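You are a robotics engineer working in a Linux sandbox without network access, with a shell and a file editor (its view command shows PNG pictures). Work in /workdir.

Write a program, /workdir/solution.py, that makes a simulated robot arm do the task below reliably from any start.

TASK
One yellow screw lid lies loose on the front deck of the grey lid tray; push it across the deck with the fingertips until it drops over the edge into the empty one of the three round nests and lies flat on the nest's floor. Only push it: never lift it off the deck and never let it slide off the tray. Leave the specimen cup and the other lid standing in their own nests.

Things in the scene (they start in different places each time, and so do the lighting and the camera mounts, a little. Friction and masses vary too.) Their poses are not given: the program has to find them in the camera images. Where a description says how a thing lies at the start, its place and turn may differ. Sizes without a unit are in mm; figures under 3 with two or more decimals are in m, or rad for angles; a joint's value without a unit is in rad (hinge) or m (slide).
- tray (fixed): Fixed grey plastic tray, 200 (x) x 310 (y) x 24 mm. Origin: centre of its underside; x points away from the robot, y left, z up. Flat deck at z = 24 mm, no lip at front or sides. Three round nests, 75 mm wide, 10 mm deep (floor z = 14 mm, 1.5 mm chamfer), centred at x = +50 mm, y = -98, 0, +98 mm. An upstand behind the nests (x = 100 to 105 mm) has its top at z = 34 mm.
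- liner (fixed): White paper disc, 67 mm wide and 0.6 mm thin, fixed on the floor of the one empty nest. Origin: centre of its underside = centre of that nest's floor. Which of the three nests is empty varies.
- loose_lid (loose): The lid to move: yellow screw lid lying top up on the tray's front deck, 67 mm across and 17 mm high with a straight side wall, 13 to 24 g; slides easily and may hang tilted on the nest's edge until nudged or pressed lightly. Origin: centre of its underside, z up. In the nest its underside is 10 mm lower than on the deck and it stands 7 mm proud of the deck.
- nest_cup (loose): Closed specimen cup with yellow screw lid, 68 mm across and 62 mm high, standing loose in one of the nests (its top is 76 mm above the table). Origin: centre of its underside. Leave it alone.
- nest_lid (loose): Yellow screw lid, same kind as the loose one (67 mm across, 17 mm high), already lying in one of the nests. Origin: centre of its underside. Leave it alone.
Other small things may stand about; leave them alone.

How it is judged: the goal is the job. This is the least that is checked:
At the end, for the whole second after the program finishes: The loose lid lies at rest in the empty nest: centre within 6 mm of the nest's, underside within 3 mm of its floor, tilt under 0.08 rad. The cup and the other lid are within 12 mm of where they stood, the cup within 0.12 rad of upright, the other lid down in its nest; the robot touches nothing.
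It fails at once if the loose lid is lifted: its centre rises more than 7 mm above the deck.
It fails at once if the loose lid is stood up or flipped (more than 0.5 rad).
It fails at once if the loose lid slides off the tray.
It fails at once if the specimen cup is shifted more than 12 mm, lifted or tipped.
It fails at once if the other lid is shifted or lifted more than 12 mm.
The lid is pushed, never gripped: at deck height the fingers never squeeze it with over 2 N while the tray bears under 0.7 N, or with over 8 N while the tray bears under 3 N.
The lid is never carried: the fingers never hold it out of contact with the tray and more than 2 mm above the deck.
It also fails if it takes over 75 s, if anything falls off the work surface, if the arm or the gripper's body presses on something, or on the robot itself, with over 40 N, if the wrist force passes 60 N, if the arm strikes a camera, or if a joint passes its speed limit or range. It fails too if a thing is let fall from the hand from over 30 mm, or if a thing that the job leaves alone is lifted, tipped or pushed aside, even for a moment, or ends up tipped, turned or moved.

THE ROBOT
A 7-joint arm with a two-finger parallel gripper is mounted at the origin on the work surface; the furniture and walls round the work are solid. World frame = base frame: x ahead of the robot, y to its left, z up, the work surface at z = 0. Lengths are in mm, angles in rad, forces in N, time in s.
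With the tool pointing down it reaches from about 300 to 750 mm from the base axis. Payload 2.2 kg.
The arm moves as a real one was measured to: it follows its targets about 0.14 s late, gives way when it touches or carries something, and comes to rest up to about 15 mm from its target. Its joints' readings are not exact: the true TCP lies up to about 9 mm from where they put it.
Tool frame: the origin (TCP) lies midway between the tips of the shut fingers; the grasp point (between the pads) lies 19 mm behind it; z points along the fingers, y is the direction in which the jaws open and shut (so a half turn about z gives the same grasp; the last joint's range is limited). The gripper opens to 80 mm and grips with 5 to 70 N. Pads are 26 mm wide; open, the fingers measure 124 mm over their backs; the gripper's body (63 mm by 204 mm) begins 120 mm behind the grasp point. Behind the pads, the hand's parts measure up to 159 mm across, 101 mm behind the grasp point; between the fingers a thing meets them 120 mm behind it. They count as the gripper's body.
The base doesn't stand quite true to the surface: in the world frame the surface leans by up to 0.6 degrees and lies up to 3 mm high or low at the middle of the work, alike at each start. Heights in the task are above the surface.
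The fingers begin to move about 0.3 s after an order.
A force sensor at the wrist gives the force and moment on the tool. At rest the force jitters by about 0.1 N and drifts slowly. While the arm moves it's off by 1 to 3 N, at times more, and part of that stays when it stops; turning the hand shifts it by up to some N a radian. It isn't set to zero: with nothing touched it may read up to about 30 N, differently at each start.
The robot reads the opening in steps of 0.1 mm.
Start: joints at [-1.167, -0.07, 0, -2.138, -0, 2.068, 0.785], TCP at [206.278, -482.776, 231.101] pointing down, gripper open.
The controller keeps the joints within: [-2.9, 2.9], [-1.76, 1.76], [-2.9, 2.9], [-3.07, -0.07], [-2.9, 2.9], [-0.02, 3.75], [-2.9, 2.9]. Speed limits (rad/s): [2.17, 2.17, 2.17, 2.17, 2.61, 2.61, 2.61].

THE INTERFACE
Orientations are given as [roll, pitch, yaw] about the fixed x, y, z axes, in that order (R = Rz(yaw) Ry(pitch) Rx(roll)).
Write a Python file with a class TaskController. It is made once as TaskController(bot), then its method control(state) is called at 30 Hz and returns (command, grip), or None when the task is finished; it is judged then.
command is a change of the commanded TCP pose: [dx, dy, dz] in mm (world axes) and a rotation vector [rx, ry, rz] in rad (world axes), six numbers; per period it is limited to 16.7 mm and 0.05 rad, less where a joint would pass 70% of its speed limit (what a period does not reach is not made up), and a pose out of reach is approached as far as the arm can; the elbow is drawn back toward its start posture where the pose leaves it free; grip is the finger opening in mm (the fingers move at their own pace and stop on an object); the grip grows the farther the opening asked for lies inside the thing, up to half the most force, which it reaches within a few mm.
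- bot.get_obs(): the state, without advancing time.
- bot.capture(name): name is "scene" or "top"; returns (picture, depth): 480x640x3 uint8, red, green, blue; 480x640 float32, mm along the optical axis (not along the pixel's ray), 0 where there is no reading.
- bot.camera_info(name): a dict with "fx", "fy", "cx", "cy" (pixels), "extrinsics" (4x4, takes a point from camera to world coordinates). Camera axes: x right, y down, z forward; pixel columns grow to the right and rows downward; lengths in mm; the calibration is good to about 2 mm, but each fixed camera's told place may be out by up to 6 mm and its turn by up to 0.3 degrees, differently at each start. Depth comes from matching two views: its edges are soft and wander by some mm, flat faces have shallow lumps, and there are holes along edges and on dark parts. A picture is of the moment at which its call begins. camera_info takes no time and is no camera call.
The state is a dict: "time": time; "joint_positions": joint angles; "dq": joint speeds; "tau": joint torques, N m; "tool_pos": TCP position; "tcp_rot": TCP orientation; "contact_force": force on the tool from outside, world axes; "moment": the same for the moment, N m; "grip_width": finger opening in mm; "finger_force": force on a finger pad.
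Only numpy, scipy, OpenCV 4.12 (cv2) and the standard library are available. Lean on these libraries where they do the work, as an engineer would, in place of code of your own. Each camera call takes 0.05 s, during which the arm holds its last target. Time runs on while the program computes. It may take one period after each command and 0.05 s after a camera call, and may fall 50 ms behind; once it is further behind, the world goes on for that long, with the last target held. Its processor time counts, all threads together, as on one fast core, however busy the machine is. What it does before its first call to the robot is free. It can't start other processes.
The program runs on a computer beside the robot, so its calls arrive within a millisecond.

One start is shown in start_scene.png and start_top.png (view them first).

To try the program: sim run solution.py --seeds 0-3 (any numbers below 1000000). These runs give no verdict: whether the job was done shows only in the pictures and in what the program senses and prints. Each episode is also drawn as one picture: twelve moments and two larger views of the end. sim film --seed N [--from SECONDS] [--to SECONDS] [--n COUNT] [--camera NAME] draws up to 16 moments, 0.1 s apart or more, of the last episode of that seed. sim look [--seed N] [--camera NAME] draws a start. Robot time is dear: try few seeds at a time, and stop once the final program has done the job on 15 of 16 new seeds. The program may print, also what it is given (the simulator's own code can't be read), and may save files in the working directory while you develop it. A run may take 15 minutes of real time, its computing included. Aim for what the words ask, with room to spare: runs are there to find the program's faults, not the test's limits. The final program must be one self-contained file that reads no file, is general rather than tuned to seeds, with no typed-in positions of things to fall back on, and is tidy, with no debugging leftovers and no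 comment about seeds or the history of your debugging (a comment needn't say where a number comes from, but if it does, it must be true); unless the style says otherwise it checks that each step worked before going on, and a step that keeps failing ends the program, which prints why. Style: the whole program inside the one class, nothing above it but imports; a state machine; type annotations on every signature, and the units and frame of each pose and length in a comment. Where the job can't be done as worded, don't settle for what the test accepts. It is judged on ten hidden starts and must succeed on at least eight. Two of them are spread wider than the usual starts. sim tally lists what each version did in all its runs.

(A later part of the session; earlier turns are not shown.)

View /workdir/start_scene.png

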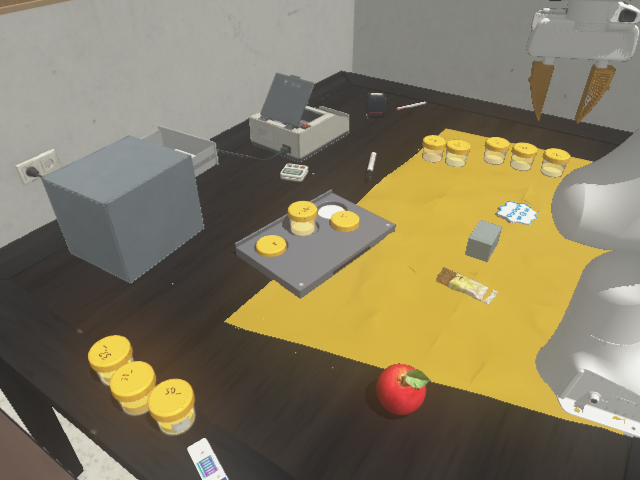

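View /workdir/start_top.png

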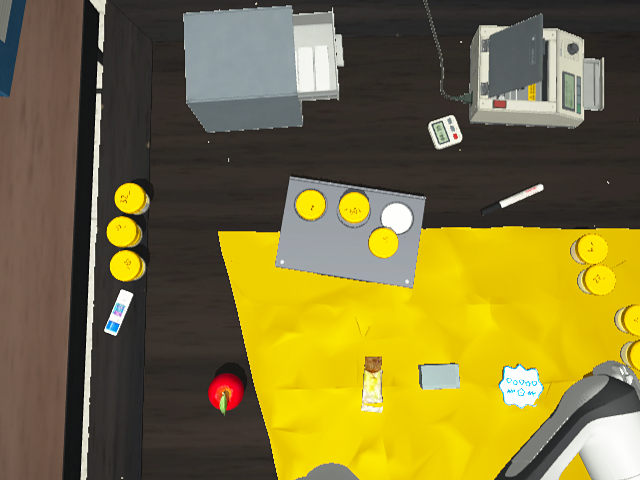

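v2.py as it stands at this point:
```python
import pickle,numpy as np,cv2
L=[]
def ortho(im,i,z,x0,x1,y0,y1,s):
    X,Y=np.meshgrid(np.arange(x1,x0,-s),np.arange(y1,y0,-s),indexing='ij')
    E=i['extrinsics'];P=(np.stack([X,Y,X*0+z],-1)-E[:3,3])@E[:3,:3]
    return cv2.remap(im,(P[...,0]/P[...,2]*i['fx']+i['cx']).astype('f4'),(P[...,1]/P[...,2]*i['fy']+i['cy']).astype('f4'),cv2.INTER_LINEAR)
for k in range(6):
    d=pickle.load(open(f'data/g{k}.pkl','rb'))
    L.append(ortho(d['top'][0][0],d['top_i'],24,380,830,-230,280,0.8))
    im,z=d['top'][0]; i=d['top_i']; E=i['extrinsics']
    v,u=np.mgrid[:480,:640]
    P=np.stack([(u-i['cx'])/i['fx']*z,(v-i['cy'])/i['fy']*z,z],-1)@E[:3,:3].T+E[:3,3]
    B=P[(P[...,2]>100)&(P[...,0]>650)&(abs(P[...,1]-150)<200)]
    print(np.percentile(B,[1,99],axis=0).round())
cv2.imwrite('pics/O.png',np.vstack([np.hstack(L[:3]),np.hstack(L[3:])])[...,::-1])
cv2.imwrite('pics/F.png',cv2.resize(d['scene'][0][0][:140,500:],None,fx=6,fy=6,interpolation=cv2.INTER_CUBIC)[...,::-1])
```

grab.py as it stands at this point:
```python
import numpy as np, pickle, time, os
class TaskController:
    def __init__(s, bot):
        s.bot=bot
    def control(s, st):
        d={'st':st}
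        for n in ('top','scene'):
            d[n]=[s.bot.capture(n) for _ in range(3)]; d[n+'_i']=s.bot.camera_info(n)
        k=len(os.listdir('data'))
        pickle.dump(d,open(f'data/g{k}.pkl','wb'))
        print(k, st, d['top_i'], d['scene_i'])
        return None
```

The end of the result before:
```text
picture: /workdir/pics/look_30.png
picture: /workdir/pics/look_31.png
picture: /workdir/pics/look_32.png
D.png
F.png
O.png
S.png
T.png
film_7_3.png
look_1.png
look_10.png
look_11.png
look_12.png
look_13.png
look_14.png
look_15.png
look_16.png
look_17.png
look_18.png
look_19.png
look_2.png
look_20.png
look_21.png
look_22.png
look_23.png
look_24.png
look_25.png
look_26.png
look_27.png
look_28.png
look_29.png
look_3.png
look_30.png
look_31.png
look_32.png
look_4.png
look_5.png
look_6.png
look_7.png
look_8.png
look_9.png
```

```bash
cd /workdir; python3 -c "
import cv2,numpy as np
L=[cv2.imread(f'pics/look_{k}.png') for k in range(1,33)];print(L[0].shape)
L=[cv2.putText(l[100:350,190:480].copy(),str(k+10),(2,240),0,.6,(255,0,0),2) for k,l in enumerate(L)]
cv2.imwrite('pics/T.png',np.vstack([np.hstack(L[i:i+8]) for i in range(0,32,8)]))"
```

View /workdir/pics/T.png

```text
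(480, 640, 3)
```

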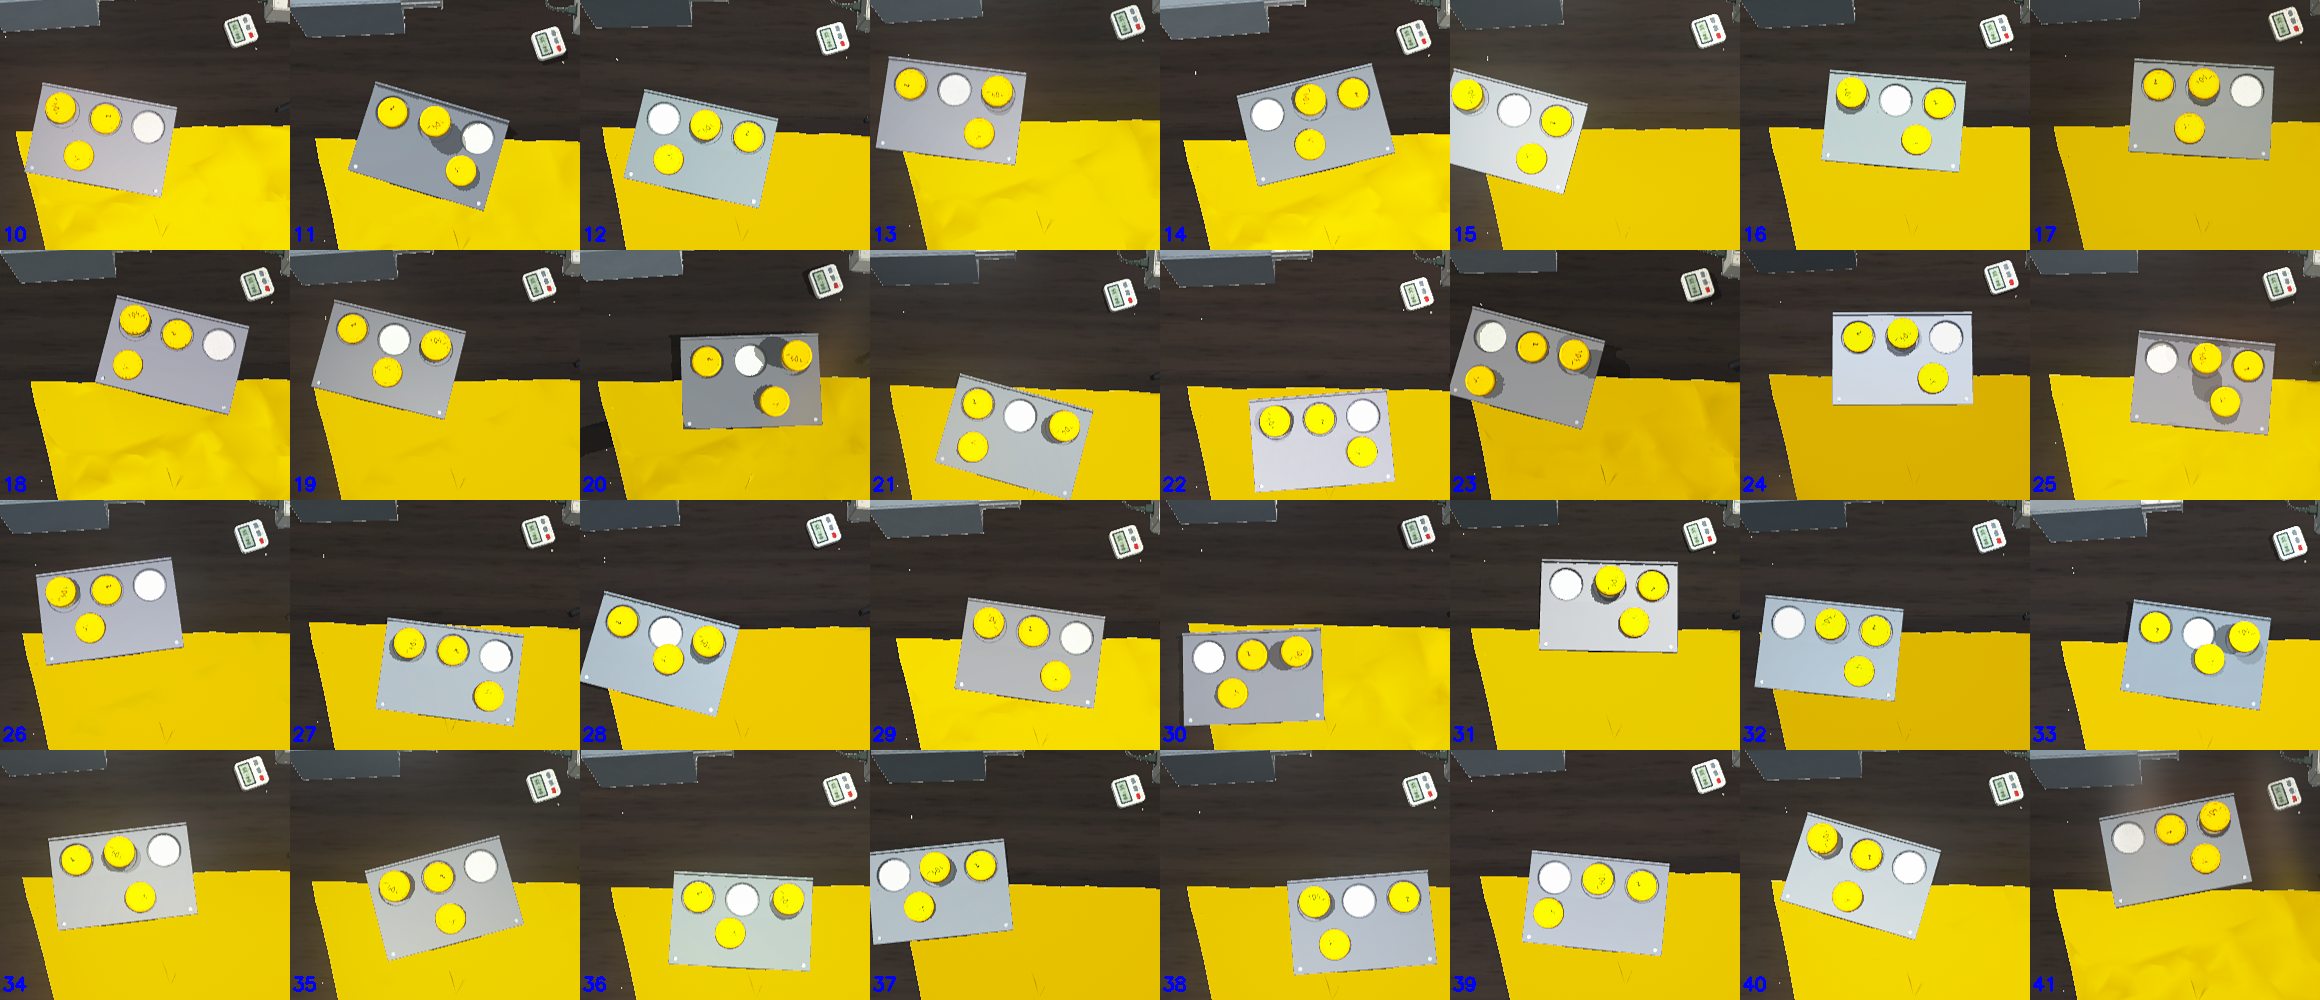

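```bash
cd /workdir; cat > solution.py <<'E'
from collections import Counter, deque
from enum import Enum, auto
from itertools import product
from typing import Any, Callable, Generator, Optional

import cv2
import numpy as np
from scipy.spatial.transform import Rotation


class TaskController:
    """Pushes the loose lid over the deck into the tray's empty nest.

    The half-open fingertips stand behind the lid like a fork, so that it
    centres itself between them and follows the hand without being gripped.

    Lengths are in mm, angles in rad, forces in N, times in s. Frames:
      world  the base frame as the top camera sees it, z above the work surface
      tray   origin at the tray's centre, x toward the nests, y left
      arm    the base frame as the joint readings give it; differs from world
             by an offset that is measured on the deck
    A "pose" is [x, y, z, yaw] of the downward-pointing TCP in the arm frame.
    A "station" is [x, y, heading] in the tray frame: the centre of a lid that
    sits in the fork, and the direction in which the fork faces.

    Each state is a generator that yields once per control period and returns
    the next state.
    """

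    class State(Enum):
        SURVEY = auto()     # find the tray, the empty nest and the lid
        CALIBRATE = auto()  # touch the deck and sight the fingertips there
        PLACE = auto()      # plan a route and lower the fork behind the lid
        PUSH = auto()       # push the lid along the route
        INSPECT = auto()    # move out of view and see where the lid is
        PRESS = auto()      # press the lid lightly and feel that it is down
        ABORT = auto()      # lift the hand clear after a failure
        DONE = auto()

    class StepFailed(Exception):
        """The check at the end of a step did not pass."""

    # Tray and things on it: mm, tray frame, heights above the work surface.
    TRAY_SIZE = np.array([205.0, 310.0])   # outline, upstand included
    OUTLINE_X = 2.5                        # centre of that outline
    NESTS = np.array([[50.0, -98.0], [50.0, 0.0], [50.0, 98.0]])
    DECK_Z = 24.0
    FLOOR_Z = 14.0
    CUP_TOP_Z = 76.0
    LID_RADIUS = 33.5
    LID_HEIGHT = 17.0
    LID_LIMIT = np.array([62.0, 118.0])    # |x|, |y| that keep the whole lid on the deck

    # Fingers: mm, tool frame.
    PAD_HALF_WIDTH = 13.0
    FORK_GAP = 38.0                        # finger opening while pushing
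    FORK_HALF_SPAN = FORK_GAP / 2 + 18.0   # over the fingers' backs, level with the cup's top
    FORK_LEAD = PAD_HALF_WIDTH + (LID_RADIUS**2 - (FORK_GAP / 2) ** 2) ** 0.5  # TCP to lid centre
    STANDOFF = 10.0                        # gap to the lid when lowering or lifting the fork

    # Fingertip heights: mm above the deck.
    TRAVEL_HEIGHT = 90.0
    PUSH_HEIGHT = 8.0                      # a lid that has dropped in passes below the tips
    SEATED_HEIGHT = 10.5                   # a seated lid's top is at 7, a hanging one's near 15

    # Motion.
    RATE = 30.0                            # Hz
    LAG_PERIODS = 5                        # periods by which the arm trails its target
    GAIN_P = 0.5
    GAIN_I = 0.11                          # per period
    GAIN_TURN = 0.05                       # per period
    TRAVEL_SPEED = 240.0                   # mean speeds, mm/s
    LOWER_SPEED = 90.0
    PUSH_SPEED = 32.0
    TOUCH_SPEED = 12.0
    TURN_SPEED = 0.9                       # mean, rad/s
    WRIST_LIMIT = 2.6                      # rad, used range of the last joint
    TOUCH_FORCE = 3.5                      # N
    BLOCK_FORCE = 6.0                      # N, near the deck
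    CRASH_FORCE = 15.0                     # N, in free travel

    # Checks.
    NEST_TOLERANCE = 5.0                   # mm, lid centre to nest centre
    MIN_MATCH = 0.4                        # share of an outline that must be seen
    MAX_FAILURES = 3                       # per state
    DEADLINE = 70.0                        # s

    def __init__(self, bot: Any) -> None:
        self.bot = bot
        self.obs: dict = bot.get_obs()
        self.target = np.r_[self.obs["tool_pos"], self.obs["tcp_rot"][2]]  # pose
        self.past_targets = deque([self.target] * (self.LAG_PERIODS + 1), self.LAG_PERIODS + 1)
        self.last_error = np.zeros(3)      # mm, arm frame
        self.grip = 0.0                    # mm
        # rad: last joint + hand yaw - hand azimuth stays constant while the tool points down.
        self.wrist_sum = (self.obs["joint_positions"][6] + self.target[3]
                          - np.arctan2(self.target[1], self.target[0]))

        self.tray_origin = np.zeros(2)     # mm, world
        self.tray_yaw = 0.0                # rad, world
        self.nest = np.zeros(2)            # mm, tray: centre of the empty nest
        self.lid = np.zeros(2)             # mm, tray: centre of the loose lid
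        self.neighbours = np.zeros((2, 3))  # mm, tray: top centres of the other lid and the cup
        self.scene_shift = np.zeros(2)     # mm: scene camera's x, y minus world x, y
        self.arm_shift = np.zeros(3)       # mm: arm frame minus world
        self.route = np.zeros((0, 3))      # stations
        self.half_turn = 0.0               # rad, hand yaw minus fork heading: 0 or +-pi
        self.pushed_to = np.zeros(2)       # mm, tray: where the last push should have left the lid
        self.seated = False

        self.failures: Counter = Counter()
        self.state = self.State.SURVEY
        self.step = self._survey()

    # ------------------------------------------------------------ state machine

    def control(self, state: dict) -> Optional[tuple[np.ndarray, float]]:
        """Runs the current state for one period and returns (command, grip)."""
        self.obs = state
        if state["time"] > self.DEADLINE and self.state is not self.State.ABORT:
            print(f"Giving up in {self.state.name}: out of time")
            self._enter(self.State.ABORT)
        while self.state is not self.State.DONE:
            try:
                next(self.step)
                return self._servo(), self.grip
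            except StopIteration as finished:
                self._enter(finished.value)
            except self.StepFailed as reason:
                self._enter(self._recover(str(reason)))
        return None

    def _enter(self, state: State) -> None:
        steps = {
            self.State.SURVEY: self._survey,
            self.State.CALIBRATE: self._calibrate,
            self.State.PLACE: self._place,
            self.State.PUSH: self._push,
            self.State.INSPECT: self._inspect,
            self.State.PRESS: self._press,
            self.State.ABORT: self._abort,
        }
        self.state = state
        if state is not self.State.DONE:
            self.step = steps[state]()

    def _recover(self, reason: str) -> State:
        """Counts a failure of the current state and picks the state that deals with it."""
        print(f"{self.state.name} failed: {reason}")
        self.failures[self.state] += 1
        if self.state is self.State.ABORT:
            return self.State.DONE
        if self.failures[self.state] >= self.MAX_FAILURES:
            print(f"Giving up: {self.state.name} keeps failing")
            return self.State.ABORT
        if self.state in (self.State.SURVEY, self.State.CALIBRATE):
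            return self.state
        return self.State.INSPECT

    # ------------------------------------------------------------------- states

    def _survey(self) -> Generator[None, None, State]:
        yield
        picture, depth = self.bot.capture("top")
        heights = self._height_image(depth)
        self._find_tray(picture, heights)
        self._find_nests(picture, heights)
        self.lid = self._find_lid(picture)

        # The lid, seen by both cameras, ties the scene camera to the top one.
        lid = self._to_world(self.lid)
        seen, match = self._locate("scene", self._warmth(self.bot.capture("scene")[0]), lid,
                                   self._disc(self.DECK_Z, self.DECK_Z + self.LID_HEIGHT), 28.0)
        if match < self.MIN_MATCH:
            raise self.StepFailed("the scene camera does not see the lid")
        self.scene_shift = seen - lid
        return self.State.CALIBRATE

    def _calibrate(self) -> Generator[None, None, State]:
        self.grip = 0.0
        spot = self._to_world(self._free_spot())
        sight = spot - self.bot.camera_info("scene")["extrinsics"][:2, 3]
        yaw = np.arctan(-sight[0] / sight[1])  # the tips' edge lies square to the line of sight
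        yield from self._travel(np.r_[spot, self.DECK_Z + 22.0, yaw])
        deck = yield from self._touch(self.DECK_Z - 20.0)

        tcp = self.bot.get_obs()["tool_pos"][:2]
        seen, match = self._locate("scene", self._warmth(self.bot.capture("scene")[0]),
                                   tcp + self.scene_shift, self._shut_fingers(yaw), 28.0, 24.0)
        if match < self.MIN_MATCH:
            raise self.StepFailed("the scene camera does not see the fingertips")
        self.arm_shift = np.r_[tcp - (seen - self.scene_shift), deck - self.DECK_Z]
        return self.State.PLACE

    def _place(self) -> Generator[None, None, State]:
        self.route = self._plan_route()
        self.half_turn = self._choose_half_turn(self.route)
        yield from self._rise()
        self.grip = self.FORK_GAP
        yield from self._travel(self._fork_pose(self.route[0], self.STANDOFF, 32.0))
        if abs(self.obs["grip_width"] - self.FORK_GAP) > 3.0:
            raise self.StepFailed("the fingers did not open to the fork's width")
        if not (yield from self._move([self._fork_pose(self.route[0], self.STANDOFF)],
                                      self.PUSH_SPEED, self.BLOCK_FORCE)):
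            raise self.StepFailed("the fingertips met something on the way down")
        yield from self._settle()
        return self.State.PUSH

    def _push(self) -> Generator[None, None, State]:
        self.seated = False
        start, corner, turned, end = self.route
        legs = [[start, end]]
        if not np.allclose(start, turned):
            legs = [[start, corner], np.linspace(corner, turned, 12), [end]]
        clear = True
        for leg, speed in zip(legs, (self.PUSH_SPEED, 1.2 * self.PUSH_SPEED, self.PUSH_SPEED)):
            poses = [self._fork_pose(station) for station in leg]
            clear = clear and (yield from self._move(poses, speed, self.BLOCK_FORCE))
        if clear:
            yield from self._settle()

        # Back away level before lifting, so that the fingers cannot drag the lid up.
        forward = self._unit(self.target[3] - self.half_turn)
        tcp = self.obs["tool_pos"][:2]
        self.pushed_to = self._to_tray(tcp - self.arm_shift[:2] + self.FORK_LEAD * forward)
        yield from self._move([np.r_[tcp - self.STANDOFF * forward, self.target[2:]]],
                              self.PUSH_SPEED, self.CRASH_FORCE)
        yield from self._wait(0.2)
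        if np.linalg.norm(self.pushed_to - self.nest) > 2 * self.NEST_TOLERANCE:
            raise self.StepFailed("the fork was stopped short of the nest")
        return self.State.INSPECT

    def _inspect(self) -> Generator[None, None, State]:
        azimuth = np.arctan2(self.tray_origin[1], self.tray_origin[0]) - 0.65
        yaw = self._reachable_yaw(azimuth, self.target[3])
        yield from self._travel(np.r_[430.0 * self._unit(azimuth), self._arm_z(110.0), yaw], False)
        picture = self.bot.capture("top")[0]
        self.lid = self._find_lid(picture)
        for before in self.neighbours:
            now, match = self._locate_top(picture, before[:2], before[2])
            if match < self.MIN_MATCH or np.linalg.norm(now - before[:2]) > 10.0:
                raise self.StepFailed("the cup or the other lid is not seen where it stood")

        miss = np.linalg.norm(self.lid - self.nest)
        if miss <= self.NEST_TOLERANCE and self.seated:
            print(f"Done: the lid lies flat in the nest, {miss:.1f} mm from its centre")
            return self.State.DONE
        if miss <= self.NEST_TOLERANCE and self.route.size:
            return self.State.PRESS
        print(f"The lid is not in yet, {miss:.1f} mm from the nest's centre")
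        return self.State.PLACE

    def _press(self) -> Generator[None, None, State]:
        # A hanging lid is high on the side from which it was pushed.
        self.grip = 0.0
        station = np.r_[self.lid, self.route[-1, 2]]
        yield from self._travel(self._fork_pose(station, 12.0 - self.FORK_LEAD, 26.0))
        top = yield from self._touch(self._arm_z(0.0))
        height = top - self._arm_z(0.0)
        self.seated = height < self.SEATED_HEIGHT
        if not self.seated:
            self.route = self.route[:0]
            raise self.StepFailed(f"the lid still stands {height:.1f} mm above the deck")
        return self.State.INSPECT

    def _abort(self) -> Generator[None, None, State]:
        yield from self._rise()
        return self.State.DONE

    # ----------------------------------------------------------------- planning

    def _free_spot(self) -> np.ndarray:
        """A bare place on the deck near the lid (mm, tray); a farther one after each failure."""
        spots = np.c_[np.full(21, -55.0), np.linspace(-100.0, 100.0, 21)]
        distances = np.linalg.norm(spots - self.lid, axis=1)
        usable = [i for i in np.argsort(distances) if distances[i] > 85.0]
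        return spots[usable[self.failures[self.State.CALIBRATE] % len(usable)]]

    def _plan_route(self) -> np.ndarray:
        """The best four stations: start, corner, corner after turning, nest."""
        to_nest = self.nest - self.lid
        distance = np.linalg.norm(to_nest)
        bearing = np.arctan2(to_nest[1], to_nest[0])
        if distance < 30.0:  # the lid leans into the nest, whose wall guides it from here
            heading = np.clip(bearing, -0.5, 0.5)
            start = np.r_[self.nest - distance * self._unit(heading), heading]
            return np.array([start, start, start, np.r_[self.nest, heading]])

        # The fork holds the lid even when it faces a little aside from its course.
        skews = (-0.35, -0.18, 0.0, 0.18, 0.35)
        routes = []
        for skew in skews:
            start = np.r_[self.lid, bearing + skew]
            routes.append([start, start, start, np.r_[self.nest, bearing + skew]])
        for run, entry in product((65.0, 80.0, 95.0, 110.0), np.linspace(-0.6, 0.6, 7)):
            corner = self.nest - run * self._unit(entry)
            dx, dy = corner - self.lid
            for heading in np.arctan2(dy, dx) + np.array(skews):
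                routes.append([np.r_[self.lid, heading], np.r_[corner, heading],
                               np.r_[corner, entry], np.r_[self.nest, entry]])
        routes = np.array(routes)

        clearance = self._clearance(routes)
        first, last = routes[:, 1, :2] - routes[:, 0, :2], routes[:, 3, :2] - routes[:, 2, :2]
        turn = np.abs(routes[:, 2, 2] - routes[:, 1, 2])
        course = np.where(turn > 0, np.arctan2(first[:, 1], first[:, 0]), bearing)
        overhang = np.maximum(np.abs(routes[:, 1, :2]) - self.LID_LIMIT, 0.0).sum(axis=1)
        cost = (np.linalg.norm(first, axis=1) + np.linalg.norm(last, axis=1)
                + 30.0 * (turn > 0) + 25.0 * turn + 60.0 * np.abs(routes[:, 0, 2] - course)
                + 12.0 * np.maximum(16.0 - clearance, 0.0) + 12.0 * overhang)
        best = np.argmin(cost)
        if clearance[best] < 0.0:
            raise self.StepFailed("no route keeps clear of the cup and the other lid")
        return routes[best]

    def _clearance(self, routes: np.ndarray) -> np.ndarray:
        """Least gap (mm) that the lid and the fingers leave to the neighbours, per route."""
        stations = np.concatenate(
            [np.linspace(routes[:, i], routes[:, i + 1], 16) for i in range(3)])
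        forward = np.stack([np.cos(stations[..., 2]), np.sin(stations[..., 2])], axis=-1)
        gaps = []
        for neighbour in self.neighbours[:, :2]:
            offset = neighbour - stations[..., :2]
            along = (offset * forward).sum(axis=-1) + self.FORK_LEAD
            across = offset[..., 1] * forward[..., 0] - offset[..., 0] * forward[..., 1]
            # The fingers sweep a box that includes their standoff behind the lid.
            along = np.abs(along + self.STANDOFF / 2) - self.PAD_HALF_WIDTH - self.STANDOFF / 2
            across = np.abs(across) - self.FORK_HALF_SPAN
            gaps.append(np.hypot(np.maximum(along, 0.0), np.maximum(across, 0.0)))
            gaps.append(np.linalg.norm(offset, axis=-1) - self.LID_RADIUS)
        return np.min(gaps, axis=(0, 1)) - self.LID_RADIUS

    def _choose_half_turn(self, route: np.ndarray) -> float:
        """The way round (rad) for the hand that keeps the last joint in range on the route."""
        places = np.array([self._to_world(station[:2] - self.FORK_LEAD * self._unit(station[2]))
                           for station in route])
        wrist = (self.wrist_sum + np.arctan2(places[:, 1], places[:, 0])
                 - self.tray_yaw - route[:, 2])
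        return min((0.0, np.pi, -np.pi),
                   key=lambda turn: max(np.abs(wrist - turn).max(), self.WRIST_LIMIT))

    def _reachable_yaw(self, azimuth: float, yaw: float) -> float:
        """The nearest hand yaw (rad, arm) that the last joint allows at this azimuth."""
        middle = self.wrist_sum + azimuth
        return float(np.clip(yaw, middle - self.WRIST_LIMIT, middle + self.WRIST_LIMIT))

    # ------------------------------------------------------------------- frames

    @staticmethod
    def _unit(angle: float) -> np.ndarray:
        return np.array([np.cos(angle), np.sin(angle)])

    @staticmethod
    def _turned(points: np.ndarray, angle: float) -> np.ndarray:
        """Points [..., 2] turned about z by an angle (rad)."""
        cos, sin = np.cos(angle), np.sin(angle)
        return points @ np.array([[cos, sin], [-sin, cos]])

    def _to_world(self, points: np.ndarray) -> np.ndarray:
        """Tray x, y to world x, y (mm)."""
        return self.tray_origin + self._turned(points, self.tray_yaw)

    def _to_tray(self, points: np.ndarray) -> np.ndarray:
        """World x, y to tray x, y (mm)."""
        return self._turned(points - self.tray_origin, -self.tray_yaw)

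    def _arm_z(self, height: float) -> float:
        """A height above the deck as z in the arm frame (mm)."""
        return self.DECK_Z + self.arm_shift[2] + height

    def _fork_pose(self, station: np.ndarray, back: float = 0.0,
                   height: float = PUSH_HEIGHT) -> np.ndarray:
        """The pose for a station, drawn back by `back` mm, tips `height` mm above the deck."""
        tcp = station[:2] - (self.FORK_LEAD + back) * self._unit(station[2])
        return np.r_[self._to_world(tcp) + self.arm_shift[:2], self._arm_z(height),
                     self.tray_yaw + station[2] + self.half_turn]

    # ------------------------------------------------------------------- motion

    def _servo(self) -> np.ndarray:
        """This period's command: the target's own step, plus feedback against sag and stiction."""
        step = self.target - self.past_targets[-1]
        self.past_targets.append(self.target)
        due = self.past_targets[0]
        error = due[:3] - self.obs["tool_pos"]
        shift = step[:3] + self.GAIN_I * error + self.GAIN_P * (error - self.last_error)
        self.last_error = error
        twist = (Rotation.from_euler("xyz", [np.pi, 0.0, due[3]])
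                 * Rotation.from_euler("xyz", self.obs["tcp_rot"]).inv()).as_rotvec()
        return np.r_[shift, self.GAIN_TURN * twist + [0.0, 0.0, step[3]]]

    def _halt(self) -> None:
        """Moves the target back to where the arm is."""
        self.target = np.r_[self.obs["tool_pos"], self.target[3]]

    def _move(self, poses: list, speed: float, force_limit: float) -> Generator[None, None, bool]:
        """Glides through poses at a mean speed (mm/s); stops and returns False on a force (N)."""
        path = np.array([self.target, *poses])
        steps = np.diff(path, axis=0)
        times = np.r_[0.0, np.cumsum(np.maximum(np.linalg.norm(steps[:, :3], axis=1) / speed,
                                                np.abs(steps[:, 3]) / self.TURN_SPEED))]
        periods = int(max(times[-1], 0.4) * self.RATE)
        resting_force = self.obs["contact_force"]
        for share in np.arange(1, periods + 1) / periods:
            now = times[-1] * share**2 * (3.0 - 2.0 * share)
            self.target = np.array([np.interp(now, times, column) for column in path.T])
            yield
            if np.linalg.norm(self.obs["contact_force"] - resting_force) > force_limit:
                self._halt()
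                return False
        return True

    def _wait(self, seconds: float,
              until: Callable[[], bool] = lambda: False) -> Generator[None, None, None]:
        for _ in range(round(seconds * self.RATE)):
            yield
            if until():
                return

    def _settle(self) -> Generator[None, None, None]:
        """Waits for the arm to reach its target."""
        def error() -> float:
            return float(np.linalg.norm(self.target[:3] - self.obs["tool_pos"]))

        yield from self._wait(0.2)
        yield from self._wait(1.2, lambda: error() < 1.2)
        if error() > 6.0:
            raise self.StepFailed(f"the arm rests {error():.0f} mm from its target")

    def _rise(self) -> Generator[None, None, None]:
        """Lifts the hand straight up to the travel height."""
        pose = np.r_[self.target[:2], self._arm_z(self.TRAVEL_HEIGHT), self.target[3]]
        if pose[2] > self.target[2] + 1.0:
            if not (yield from self._move([pose], self.LOWER_SPEED, self.CRASH_FORCE)):
                raise self.StepFailed("the hand met something on the way up")

    def _travel(self, pose: np.ndarray, exact: bool = True) -> Generator[None, None, None]:
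        """Goes to a pose over the top of everything on the tray."""
        yield from self._rise()
        above = np.r_[pose[:2], max(pose[2], self._arm_z(self.TRAVEL_HEIGHT)), pose[3]]
        clear = yield from self._move([above], self.TRAVEL_SPEED, self.CRASH_FORCE)
        if clear and exact:
            yield from self._wait(0.3)
            clear = yield from self._move([pose], self.LOWER_SPEED, self.CRASH_FORCE)
        if not clear:
            raise self.StepFailed("the hand met something on its way")
        yield from self._settle() if exact else self._wait(0.3)

    def _touch(self, lowest: float) -> Generator[None, None, float]:
        """Lowers the tips until something stops them; returns their z there (mm, arm)."""
        resting_force = self.obs["contact_force"][2]
        recent_z = deque([np.inf], maxlen=4)
        while self.target[2] > lowest:
            self.target = self.target - [0.0, 0.0, self.TOUCH_SPEED / self.RATE, 0.0]
            yield
            force = self.obs["contact_force"][2] - resting_force
            recent_z.append(self.obs["tool_pos"][2])
            stalled = recent_z[0] - recent_z[-1] < 2.0 * self.TOUCH_SPEED / self.RATE
            if force > (self.TOUCH_FORCE if stalled else self.BLOCK_FORCE):
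                self._halt()
                yield
                return float(recent_z[-1])
        raise self.StepFailed("the fingertips found nothing to touch")

    # --------------------------------------------------------------- perception

    @staticmethod
    def _warmth(picture: np.ndarray) -> np.ndarray:
        """1 on yellow lids and brown fingers, 0 on grey and white, in light or shade."""
        red, blue = picture[..., 0].astype(np.float32), picture[..., 2].astype(np.float32)
        return np.clip(((red - blue) / (red + 1.0) - 0.15) / 0.35, 0.0, 1.0)

    @staticmethod
    def _grid(half_x: float, half_y: float, cell: float) -> np.ndarray:
        """Points [row, column, 2] about zero (mm); x grows with the row, y with the column."""
        axes = [np.arange(-round(half / cell), round(half / cell) + 1) * cell
                for half in (half_x, half_y)]
        return np.stack(np.meshgrid(*axes, indexing="ij"), axis=-1)

    def _height_image(self, depth: np.ndarray) -> np.ndarray:
        """World z (mm) of each pixel of the top camera."""
        info = self.bot.camera_info("top")
        up = info["extrinsics"][2]
        rows, columns = np.ogrid[:depth.shape[0], :depth.shape[1]]
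        slope = (up[0] * (columns - info["cx"]) / info["fx"]
                 + up[1] * (rows - info["cy"]) / info["fy"] + up[2])
        heights = np.where(depth > 0, slope * depth + up[3], 0.0)
        return cv2.medianBlur(heights.astype(np.float32), 5)

    def _sample(self, camera: str, image: np.ndarray, points: np.ndarray, z: float) -> np.ndarray:
        """An image's values at a grid of x, y points on the level z (mm, world)."""
        info = self.bot.camera_info(camera)
        turn, eye = info["extrinsics"][:3, :3], info["extrinsics"][:3, 3]
        local = ((points - eye[:2]) @ turn[:2] + (z - eye[2]) * turn[2]).astype(np.float32)
        columns = local[..., 0] / local[..., 2] * float(info["fx"]) + float(info["cx"])
        rows = local[..., 1] / local[..., 2] * float(info["fy"]) + float(info["cy"])
        return cv2.remap(image, columns, rows, cv2.INTER_LINEAR)

    def _disc(self, bottom: float, top: float) -> np.ndarray:
        """Rim points of a lid-sized disc (mm; x, y about its axis, world z)."""
        rim = self.LID_RADIUS * self._unit(np.linspace(0.0, 2 * np.pi, 60)).T
        return np.vstack([np.c_[rim, np.full(len(rim), z)] for z in (bottom, top)])

    def _shut_fingers(self, yaw: float) -> np.ndarray:
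        """Corners of the shut fingers standing on the deck (mm; x, y about the TCP, world z)."""
        corners = np.array([[side * self.PAD_HALF_WIDTH, face * thickness, self.DECK_Z + height]
                            for side, face in product((-1, 1), repeat=2)
                            for thickness, height in ((1.5, 0.0), (19.0, 50.0))])
        return np.c_[self._turned(corners[:, :2], yaw), corners[:, 2]]

    def _locate(self, camera: str, image: np.ndarray, guess: np.ndarray, shape: np.ndarray,
                reach: float, window: float = 64.0) -> tuple[np.ndarray, float]:
        """Finds a convex shape that is bright in `image` within `reach` mm of `guess`.

        The part of the shape's outline within `window` mm of its origin is matched
        on the deck's plane. Returns x, y (mm, world) and the contrast across the outline.
        """
        cell, band = 0.5, 4.0  # mm
        eye = self.bot.camera_info(camera)["extrinsics"][:3, 3]
        stretch = (eye[2] - self.DECK_Z) / (eye[2] - shape[:, 2:])
        outline = (guess + shape[:, :2] - eye[:2]) * stretch + eye[:2] - guess
        inside = np.zeros((2 * round(window / cell) + 1,) * 2, np.uint8)
        corners = np.round((outline[:, ::-1] + window) / cell).astype(np.int32)
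        cv2.fillConvexPoly(inside, cv2.convexHull(corners), 1)
        brush = cv2.getStructuringElement(cv2.MORPH_ELLIPSE, (2 * round(band / cell) + 1,) * 2)
        inner, outer = inside - cv2.erode(inside, brush), cv2.dilate(inside, brush) - inside
        template = (inner / inner.sum() - outer / outer.sum()).astype(np.float32)

        area = guess + self._grid(window + reach, window + reach, cell)
        scores = cv2.matchTemplate(self._sample(camera, image, area, self.DECK_Z), template,
                                   cv2.TM_CCORR)
        _, best, _, (column, row) = cv2.minMaxLoc(scores)
        return guess + np.array([row, column]) * cell - reach, best

    def _locate_top(self, picture: np.ndarray, guess: np.ndarray,
                    top: float) -> tuple[np.ndarray, float]:
        """Centre (mm, tray) and match of a yellow lid near `guess` whose top is at world z `top`."""
        shape = self._disc(max(top - self.LID_HEIGHT, self.DECK_Z), top)
        centre, match = self._locate("top", self._warmth(picture), self._to_world(guess),
                                     shape, 14.0, 56.0)
        return self._to_tray(centre), match

    def _find_tray(self, picture: np.ndarray, heights: np.ndarray) -> None:
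        """Sets the tray's frame from the grey slab of its size that stands on the surface."""
        cell = 2.0                                            # mm
        area = self._grid(320.0, 460.0, cell) + [560.0, 0.0]  # mm, world: all within reach
        height = self._sample("top", heights, area, self.DECK_Z)
        terms = np.dstack([area, np.ones(height.shape)])
        above = height - np.median(height)
        for limit in (15.0, 8.0, 6.0):                        # mm from the surface's plane
            flat = np.abs(above[::4, ::4]) < limit
            plane = np.linalg.lstsq(terms[::4, ::4][flat], height[::4, ::4][flat], rcond=None)[0]
            above = height - terms @ plane

        def boxes(mask: np.ndarray) -> list:
            contours = cv2.findContours(mask.astype(np.uint8), cv2.RETR_EXTERNAL,
                                        cv2.CHAIN_APPROX_SIMPLE)[0]
            if not contours:
                raise self.StepFailed("no tray in sight")
            return [cv2.minAreaRect(contour) for contour in contours]

        def misfit(box: tuple) -> float:
            return float(np.abs(np.sort(box[1]) * cell - self.TRAY_SIZE).max())

        # Depth picks out the slab; colour gives its sharp outline.
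        raised = cv2.morphologyEx((above > self.DECK_Z / 2).astype(np.uint8), cv2.MORPH_OPEN,
                                  np.ones((9, 9), np.uint8))
        centre, size, angle = min(boxes(raised), key=misfit)
        near = cv2.fillConvexPoly(np.zeros_like(raised), np.int32(
            cv2.boxPoints((centre, (size[0] + 12, size[1] + 12), angle))), 1) > 0
        colour = self._sample("top", picture, area, self.DECK_Z)
        grey = near & (self._warmth(colour) < 0.5)
        if not grey.any():
            raise self.StepFailed("no tray in sight")
        blue = colour[..., 2]
        box = min(boxes(grey & (blue > 0.6 * np.median(blue[grey]))), key=misfit)
        if misfit(box) > 15.0:
            raise self.StepFailed("nothing in sight has the tray's size")

        corners = area[0, 0] + cv2.boxPoints(box)[:, ::-1] * cell
        short_side = min(corners[1] - corners[0], corners[2] - corners[1], key=np.linalg.norm)
        short_side *= np.sign(short_side @ corners.mean(axis=0))  # away from the robot
        self.tray_yaw = float(np.arctan2(short_side[1], short_side[0]))
        self.tray_origin = corners.mean(axis=0) - self.OUTLINE_X * self._unit(self.tray_yaw)

    def _find_nests(self, picture: np.ndarray, heights: np.ndarray) -> None:
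        """Finds the empty nest, centres it on its white liner, and finds the two neighbours."""
        patches = [self._to_world(nest + self._grid(16.0, 16.0, 2.0)) for nest in self.NESTS]
        warmth = self._warmth(picture)
        yellow = [self._sample("top", warmth, patch, self.DECK_Z).mean() for patch in patches]
        empty, *taken = np.argsort(yellow)
        if yellow[empty] > 0.5 or yellow[taken[0]] < 0.5:
            raise self.StepFailed("the tray does not show exactly one empty nest")
        self.nest = self.NESTS[empty]

        blue = picture[..., 2].astype(np.float32)
        white = np.percentile(self._sample("top", blue, patches[empty], self.DECK_Z), 90)
        whiteness = np.clip((blue / white - 0.7) / 0.3, 0.0, 1.0).astype(np.float32)
        guess = self._to_world(self.nest)
        liner, match = self._locate("top", whiteness, guess,
                                    self._disc(self.FLOOR_Z, self.FLOOR_Z), 7.0, 44.0)
        if match < self.MIN_MATCH / 2:
            raise self.StepFailed("the empty nest's liner is not seen")
        self.tray_origin = self.tray_origin + liner - guess

        taken.sort(key=lambda i: np.median(self._sample("top", heights, patches[i], self.DECK_Z)))
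        for row, top in enumerate((self.FLOOR_Z + self.LID_HEIGHT, self.CUP_TOP_Z)):
            centre, match = self._locate_top(picture, self.NESTS[taken[row]], top)
            if match < self.MIN_MATCH:
                raise self.StepFailed("the cup or the other lid is not seen in its nest")
            self.neighbours[row] = *centre, top

    def _find_lid(self, picture: np.ndarray) -> np.ndarray:
        """Centre (mm, tray) of the yellow disc on the tray that is neither of the neighbours."""
        cell = 2.0  # mm
        area = self._grid(100.0, 154.0, cell)
        yellow = self._sample("top", self._warmth(picture), self._to_world(area), self.DECK_Z)
        for neighbour in self.neighbours:
            yellow[np.linalg.norm(area - neighbour[:2], axis=-1) < self.LID_RADIUS + 8.0] = 0.0
        disc = cv2.getStructuringElement(cv2.MORPH_ELLIPSE, (round(2 * self.LID_RADIUS / cell),) * 2)
        cover = cv2.filter2D(yellow, -1, disc.astype(np.float32), borderType=cv2.BORDER_CONSTANT)
        guess = area[np.unravel_index(np.argmax(cover), cover.shape)]
        base = self.FLOOR_Z if np.linalg.norm(guess - self.nest) < 12.0 else self.DECK_Z
        centre, match = self._locate_top(picture, guess, base + self.LID_HEIGHT)
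        if match < self.MIN_MATCH:
            raise self.StepFailed("the loose lid is not seen on the tray")
        return centre
E
sed -i "s/k=len(os.listdir('data'))/k=int(abs(d['top_i']['extrinsics'][0,3])*1e4)/; s/range(3)/range(1)/; s/print(k.*/print(k)/" grab.py
sim run grab.py --seeds 11,15,18,20,22,23,33,41 2>&1 | grep -v -e peaks -e printed
cat > off.py <<'E'
import pickle,glob,numpy as np,cv2,time
from solution import TaskController as TC
np.set_printoptions(precision=2,suppress=True,linewidth=200)
class Bot:
    def __init__(s,d): s.d=d
    def get_obs(s): return s.d['st']
    def capture(s,n): return s.d[n][0]
    def camera_info(s,n): return s.d[n+'_i']
class T(TC):
    def _locate(s,cam,im,g,*a):
        r=super()._locate(cam,im,g,*a); print('   ',cam,r[0]-g,round(r[1],2),end=''); return r
O=[]
for f in sorted(glob.glob('data/g*.pkl')):
    d=pickle.load(open(f,'rb')); c=T(Bot(d)); t=time.process_time()
    for _ in c._survey(): pass
    r=c._plan_route()
    print('\n',f,round(time.process_time()-t,2),c.tray_origin,round(c.tray_yaw,2),'lid',c.lid,'nb',c.neighbours.ravel(),'clr',c._clearance(r[None]),c._choose_half_turn(r))
    g=-c._grid(125,175,0.8); im=c._sample('top',d['top'][0][0],c._to_world(g),24).copy()
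    px=lambda p:(int(round((175-p[1])/.8)),int(round((125-p[0])/.8)))
    cv2.rectangle(im,px((105,155)),px((-100,-155)),(255,0,0)); cv2.circle(im,px(c.nest),47,(255,0,0)); cv2.circle(im,px(c._free_spot()),4,(0,0,255),-1)
    for s in r:
        cv2.circle(im,px(s),42,(0,120,0))
        P=[px(s[:2]+c._turned(np.array([x-c.FORK_LEAD,y]),s[2])) for x,y in((13,37),(13,-37),(-23,-37),(-23,37))]; cv2.polylines(im,[np.array(P)],True,(0,0,255))
    O.append(im)
O+=[O[0]*0]*(-len(O)%4)
cv2.imwrite('pics/O.png',np.vstack([np.hstack(O[i:i+4]) for i in range(0,len(O),4)])[...,::-1])
E
python3 off.py
```

View /workdir/pics/O.png

```text
seed 11: ran (1.4 s)
    3888354
seed 15: ran (1.4 s)
    3914210
seed 18: ran (1.4 s)
    3825953
seed 20: ran (1.4 s)
    4181198
seed 22: ran (1.4 s)
    4141311
seed 23: ran (1.4 s)
    3950061
seed 33: ran (1.4 s)
    4126050
seed 41: ran (1.4 s)
    3910805
8 run
    top [-0.5 -0.5] 0.76    top [-1.   0.5] 0.78    top [-1.  0.] 0.77    top [-2.  -0.5] 0.77    scene [-14.   12.5] 0.5
 data/g0.pkl 0.17 [654.84  27.17] -0.24 lid [-43.82  67.03] nb [ 48.91 -97.76  31.    49.03  97.76  76.  ] clr [19.16] 0.0
    top [ 0. -1.] 0.5    top [-1.   1.5] 0.78    top [-1.   1.5] 0.77    top [0.  0.5] 0.77    scene [2.  7.5] 0.59
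 data/g1.pkl 0.13 [ 497.66 -103.17] 0.05 lid [-43.98  56.5 ] nb [49.08  1.55 31.   49.08 99.55 76.  ] clr [15.94] 0.0
    top [-1.  0.] 0.74    top [-1. -2.] 0.79    top [-1. -1.] 0.77    top [-1.5 -1. ] 0.78    scene [2. 2.] 0.57
 data/g2.pkl 0.13 [620.05 107.29] 0.27 lid [-41.71 -28.57] nb [48.5  96.34 31.   48.77 -0.7  76.  ] clr [18.64] 0.0
    top [-1.   0.5] 0.75    top [-1.  -0.5] 0.79    top [-1.  -0.5] 0.78    top [-1.   0.5] 0.78    scene [-12.5   2.5] 0.49
 data/g3.pkl 0.13 [622.79 -10.16] -0.29 lid [-37.1  -83.81] nb [49.19 -0.77 31.   49.19 97.23 76.  ] clr [26.38] 0.0
    top [-1.   0.5] 0.7    top [-1.5  0. ] 0.78    top [-2. -1.] 0.75    top [-2.5 -1. ] 0.73    scene [-7.5  1.5] 0.54
 data/g3825953.pkl 0.15 [633.59 -68.52] -0.25 lid [-46.17  90.41] nb [48.55 -0.37 31.   48.31 96.54 76.  ] clr [18.86] 3.141592653589793
    top [-2.  -0.5] 0.58    top [0. 0.] 0.78    top [1. 1.] 0.78    top [-1.  0.] 0.79    scene [3. 4.] 0.61
 data/g3888354.pkl 0.14 [551.35  -5.57] -0.28 lid [-30.96 -82.28] nb [50.   98.   31.   50.69  1.24 76.  ] clr [27.76] 0.0
    top [-1.  -0.5] 0.68    top [-1.5  0. ] 0.78    top [-1.5  0.5] 0.74    top [-2.  -0.5] 0.75    scene [ 2.5 -4.5] 0.6
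 data/g3910805.pkl 0.12 [659.32 -22.84] 0.2 lid [-32.06 -62.1 ] nb [ 48.53   0.29  31.    48.63 -97.22  76.  ] clr [16.27] 0.0
    top [0.  0.5] 0.58    top [-1.5 -0.5] 0.78    top [-1.5 -2. ] 0.73    top [-0.5 -0.5] 0.74    scene [-7.5  1. ] 0.54
 data/g3914210.pkl 0.12 [573.09 178.75] -0.27 lid [-44.35 -68.62] nb [ 48.69 -98.88  31.    49.09  95.67  76.  ] clr [20.07] 0.0
    top [-1.  -0.5] 0.49    top [-1.5 -0.5] 0.77    top [-0.5  0.5] 0.79    top [-1. -2.] 0.77    scene [-9.   8.5] 0.61
 data/g3950061.pkl 0.13 [593.11 108.91] -0.23 lid [-54.51  89.82] nb [ 48.66  -0.84  31.    49.4  -97.63  76.  ] clr [30.67] 0.0
    top [1. 0.] 0.51    top [-2. -1.] 0.77    top [-1.  1.] 0.75    top [ 0.5 -1. ] 0.75    scene [4.5 2.5] 0.58
 data/g4.pkl 0.13 [469.11  62.25] -0.13 lid [ -5.37 -10.93] nb [ 48.15  96.74  31.    48.88 -97.14  76.  ] clr [25.09] 0.0
    top [0.  0.5] 0.65    top [-1. -1.] 0.8    top [-1.  0.] 0.77    top [-1.5  1. ] 0.77    scene [-7.  -2.5] 0.57
 data/g4126050.pkl 0.12 [544.03 -54.97] -0.15 lid [ -5.63 -31.23] nb [ 49.16  96.86  31.    49.01 -98.15  76.  ] clr [18.12] 0.0
    top [ 0.5 -0.5] 0.67    top [-1.   0.5] 0.79    top [-1.  0.] 0.79    top [-0.5  1.5] 0.77    scene [-8.5 11. ] 0.53
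 data/g4141311.pkl 0.11 [457.31 -59.15] 0.09 lid [-30.37 -86.46] nb [49.05  0.59 31.   49.   98.09 76.  ] clr [28.26] 0.0
    top [-0.5  0.5] 0.51    top [-1.5 -0.5] 0.78    top [-1.  0.] 0.77    top [0. 1.] 0.8    scene [-1.   1.5] 0.65
 data/g4181198.pkl 0.13 [ 568.09 -101.59] 0.02 lid [-45.98 -49.  ] nb [ 48.49  97.53  31.    49.   -97.98  76.  ] clr [16.31] 0.0
    top [-1.  0.] 0.65    top [-0.5  2. ] 0.78    top [-1.  -0.5] 0.72    top [-2.  1.] 0.7    scene [4.5 1.5] 0.57
 data/g5.pkl 0.13 [629.39 -84.15] -0.26 lid [-36.19  42.46] nb [ 49.01 -96.19  31.    49.16  97.26  76.  ] clr [16.38] 0.0
```

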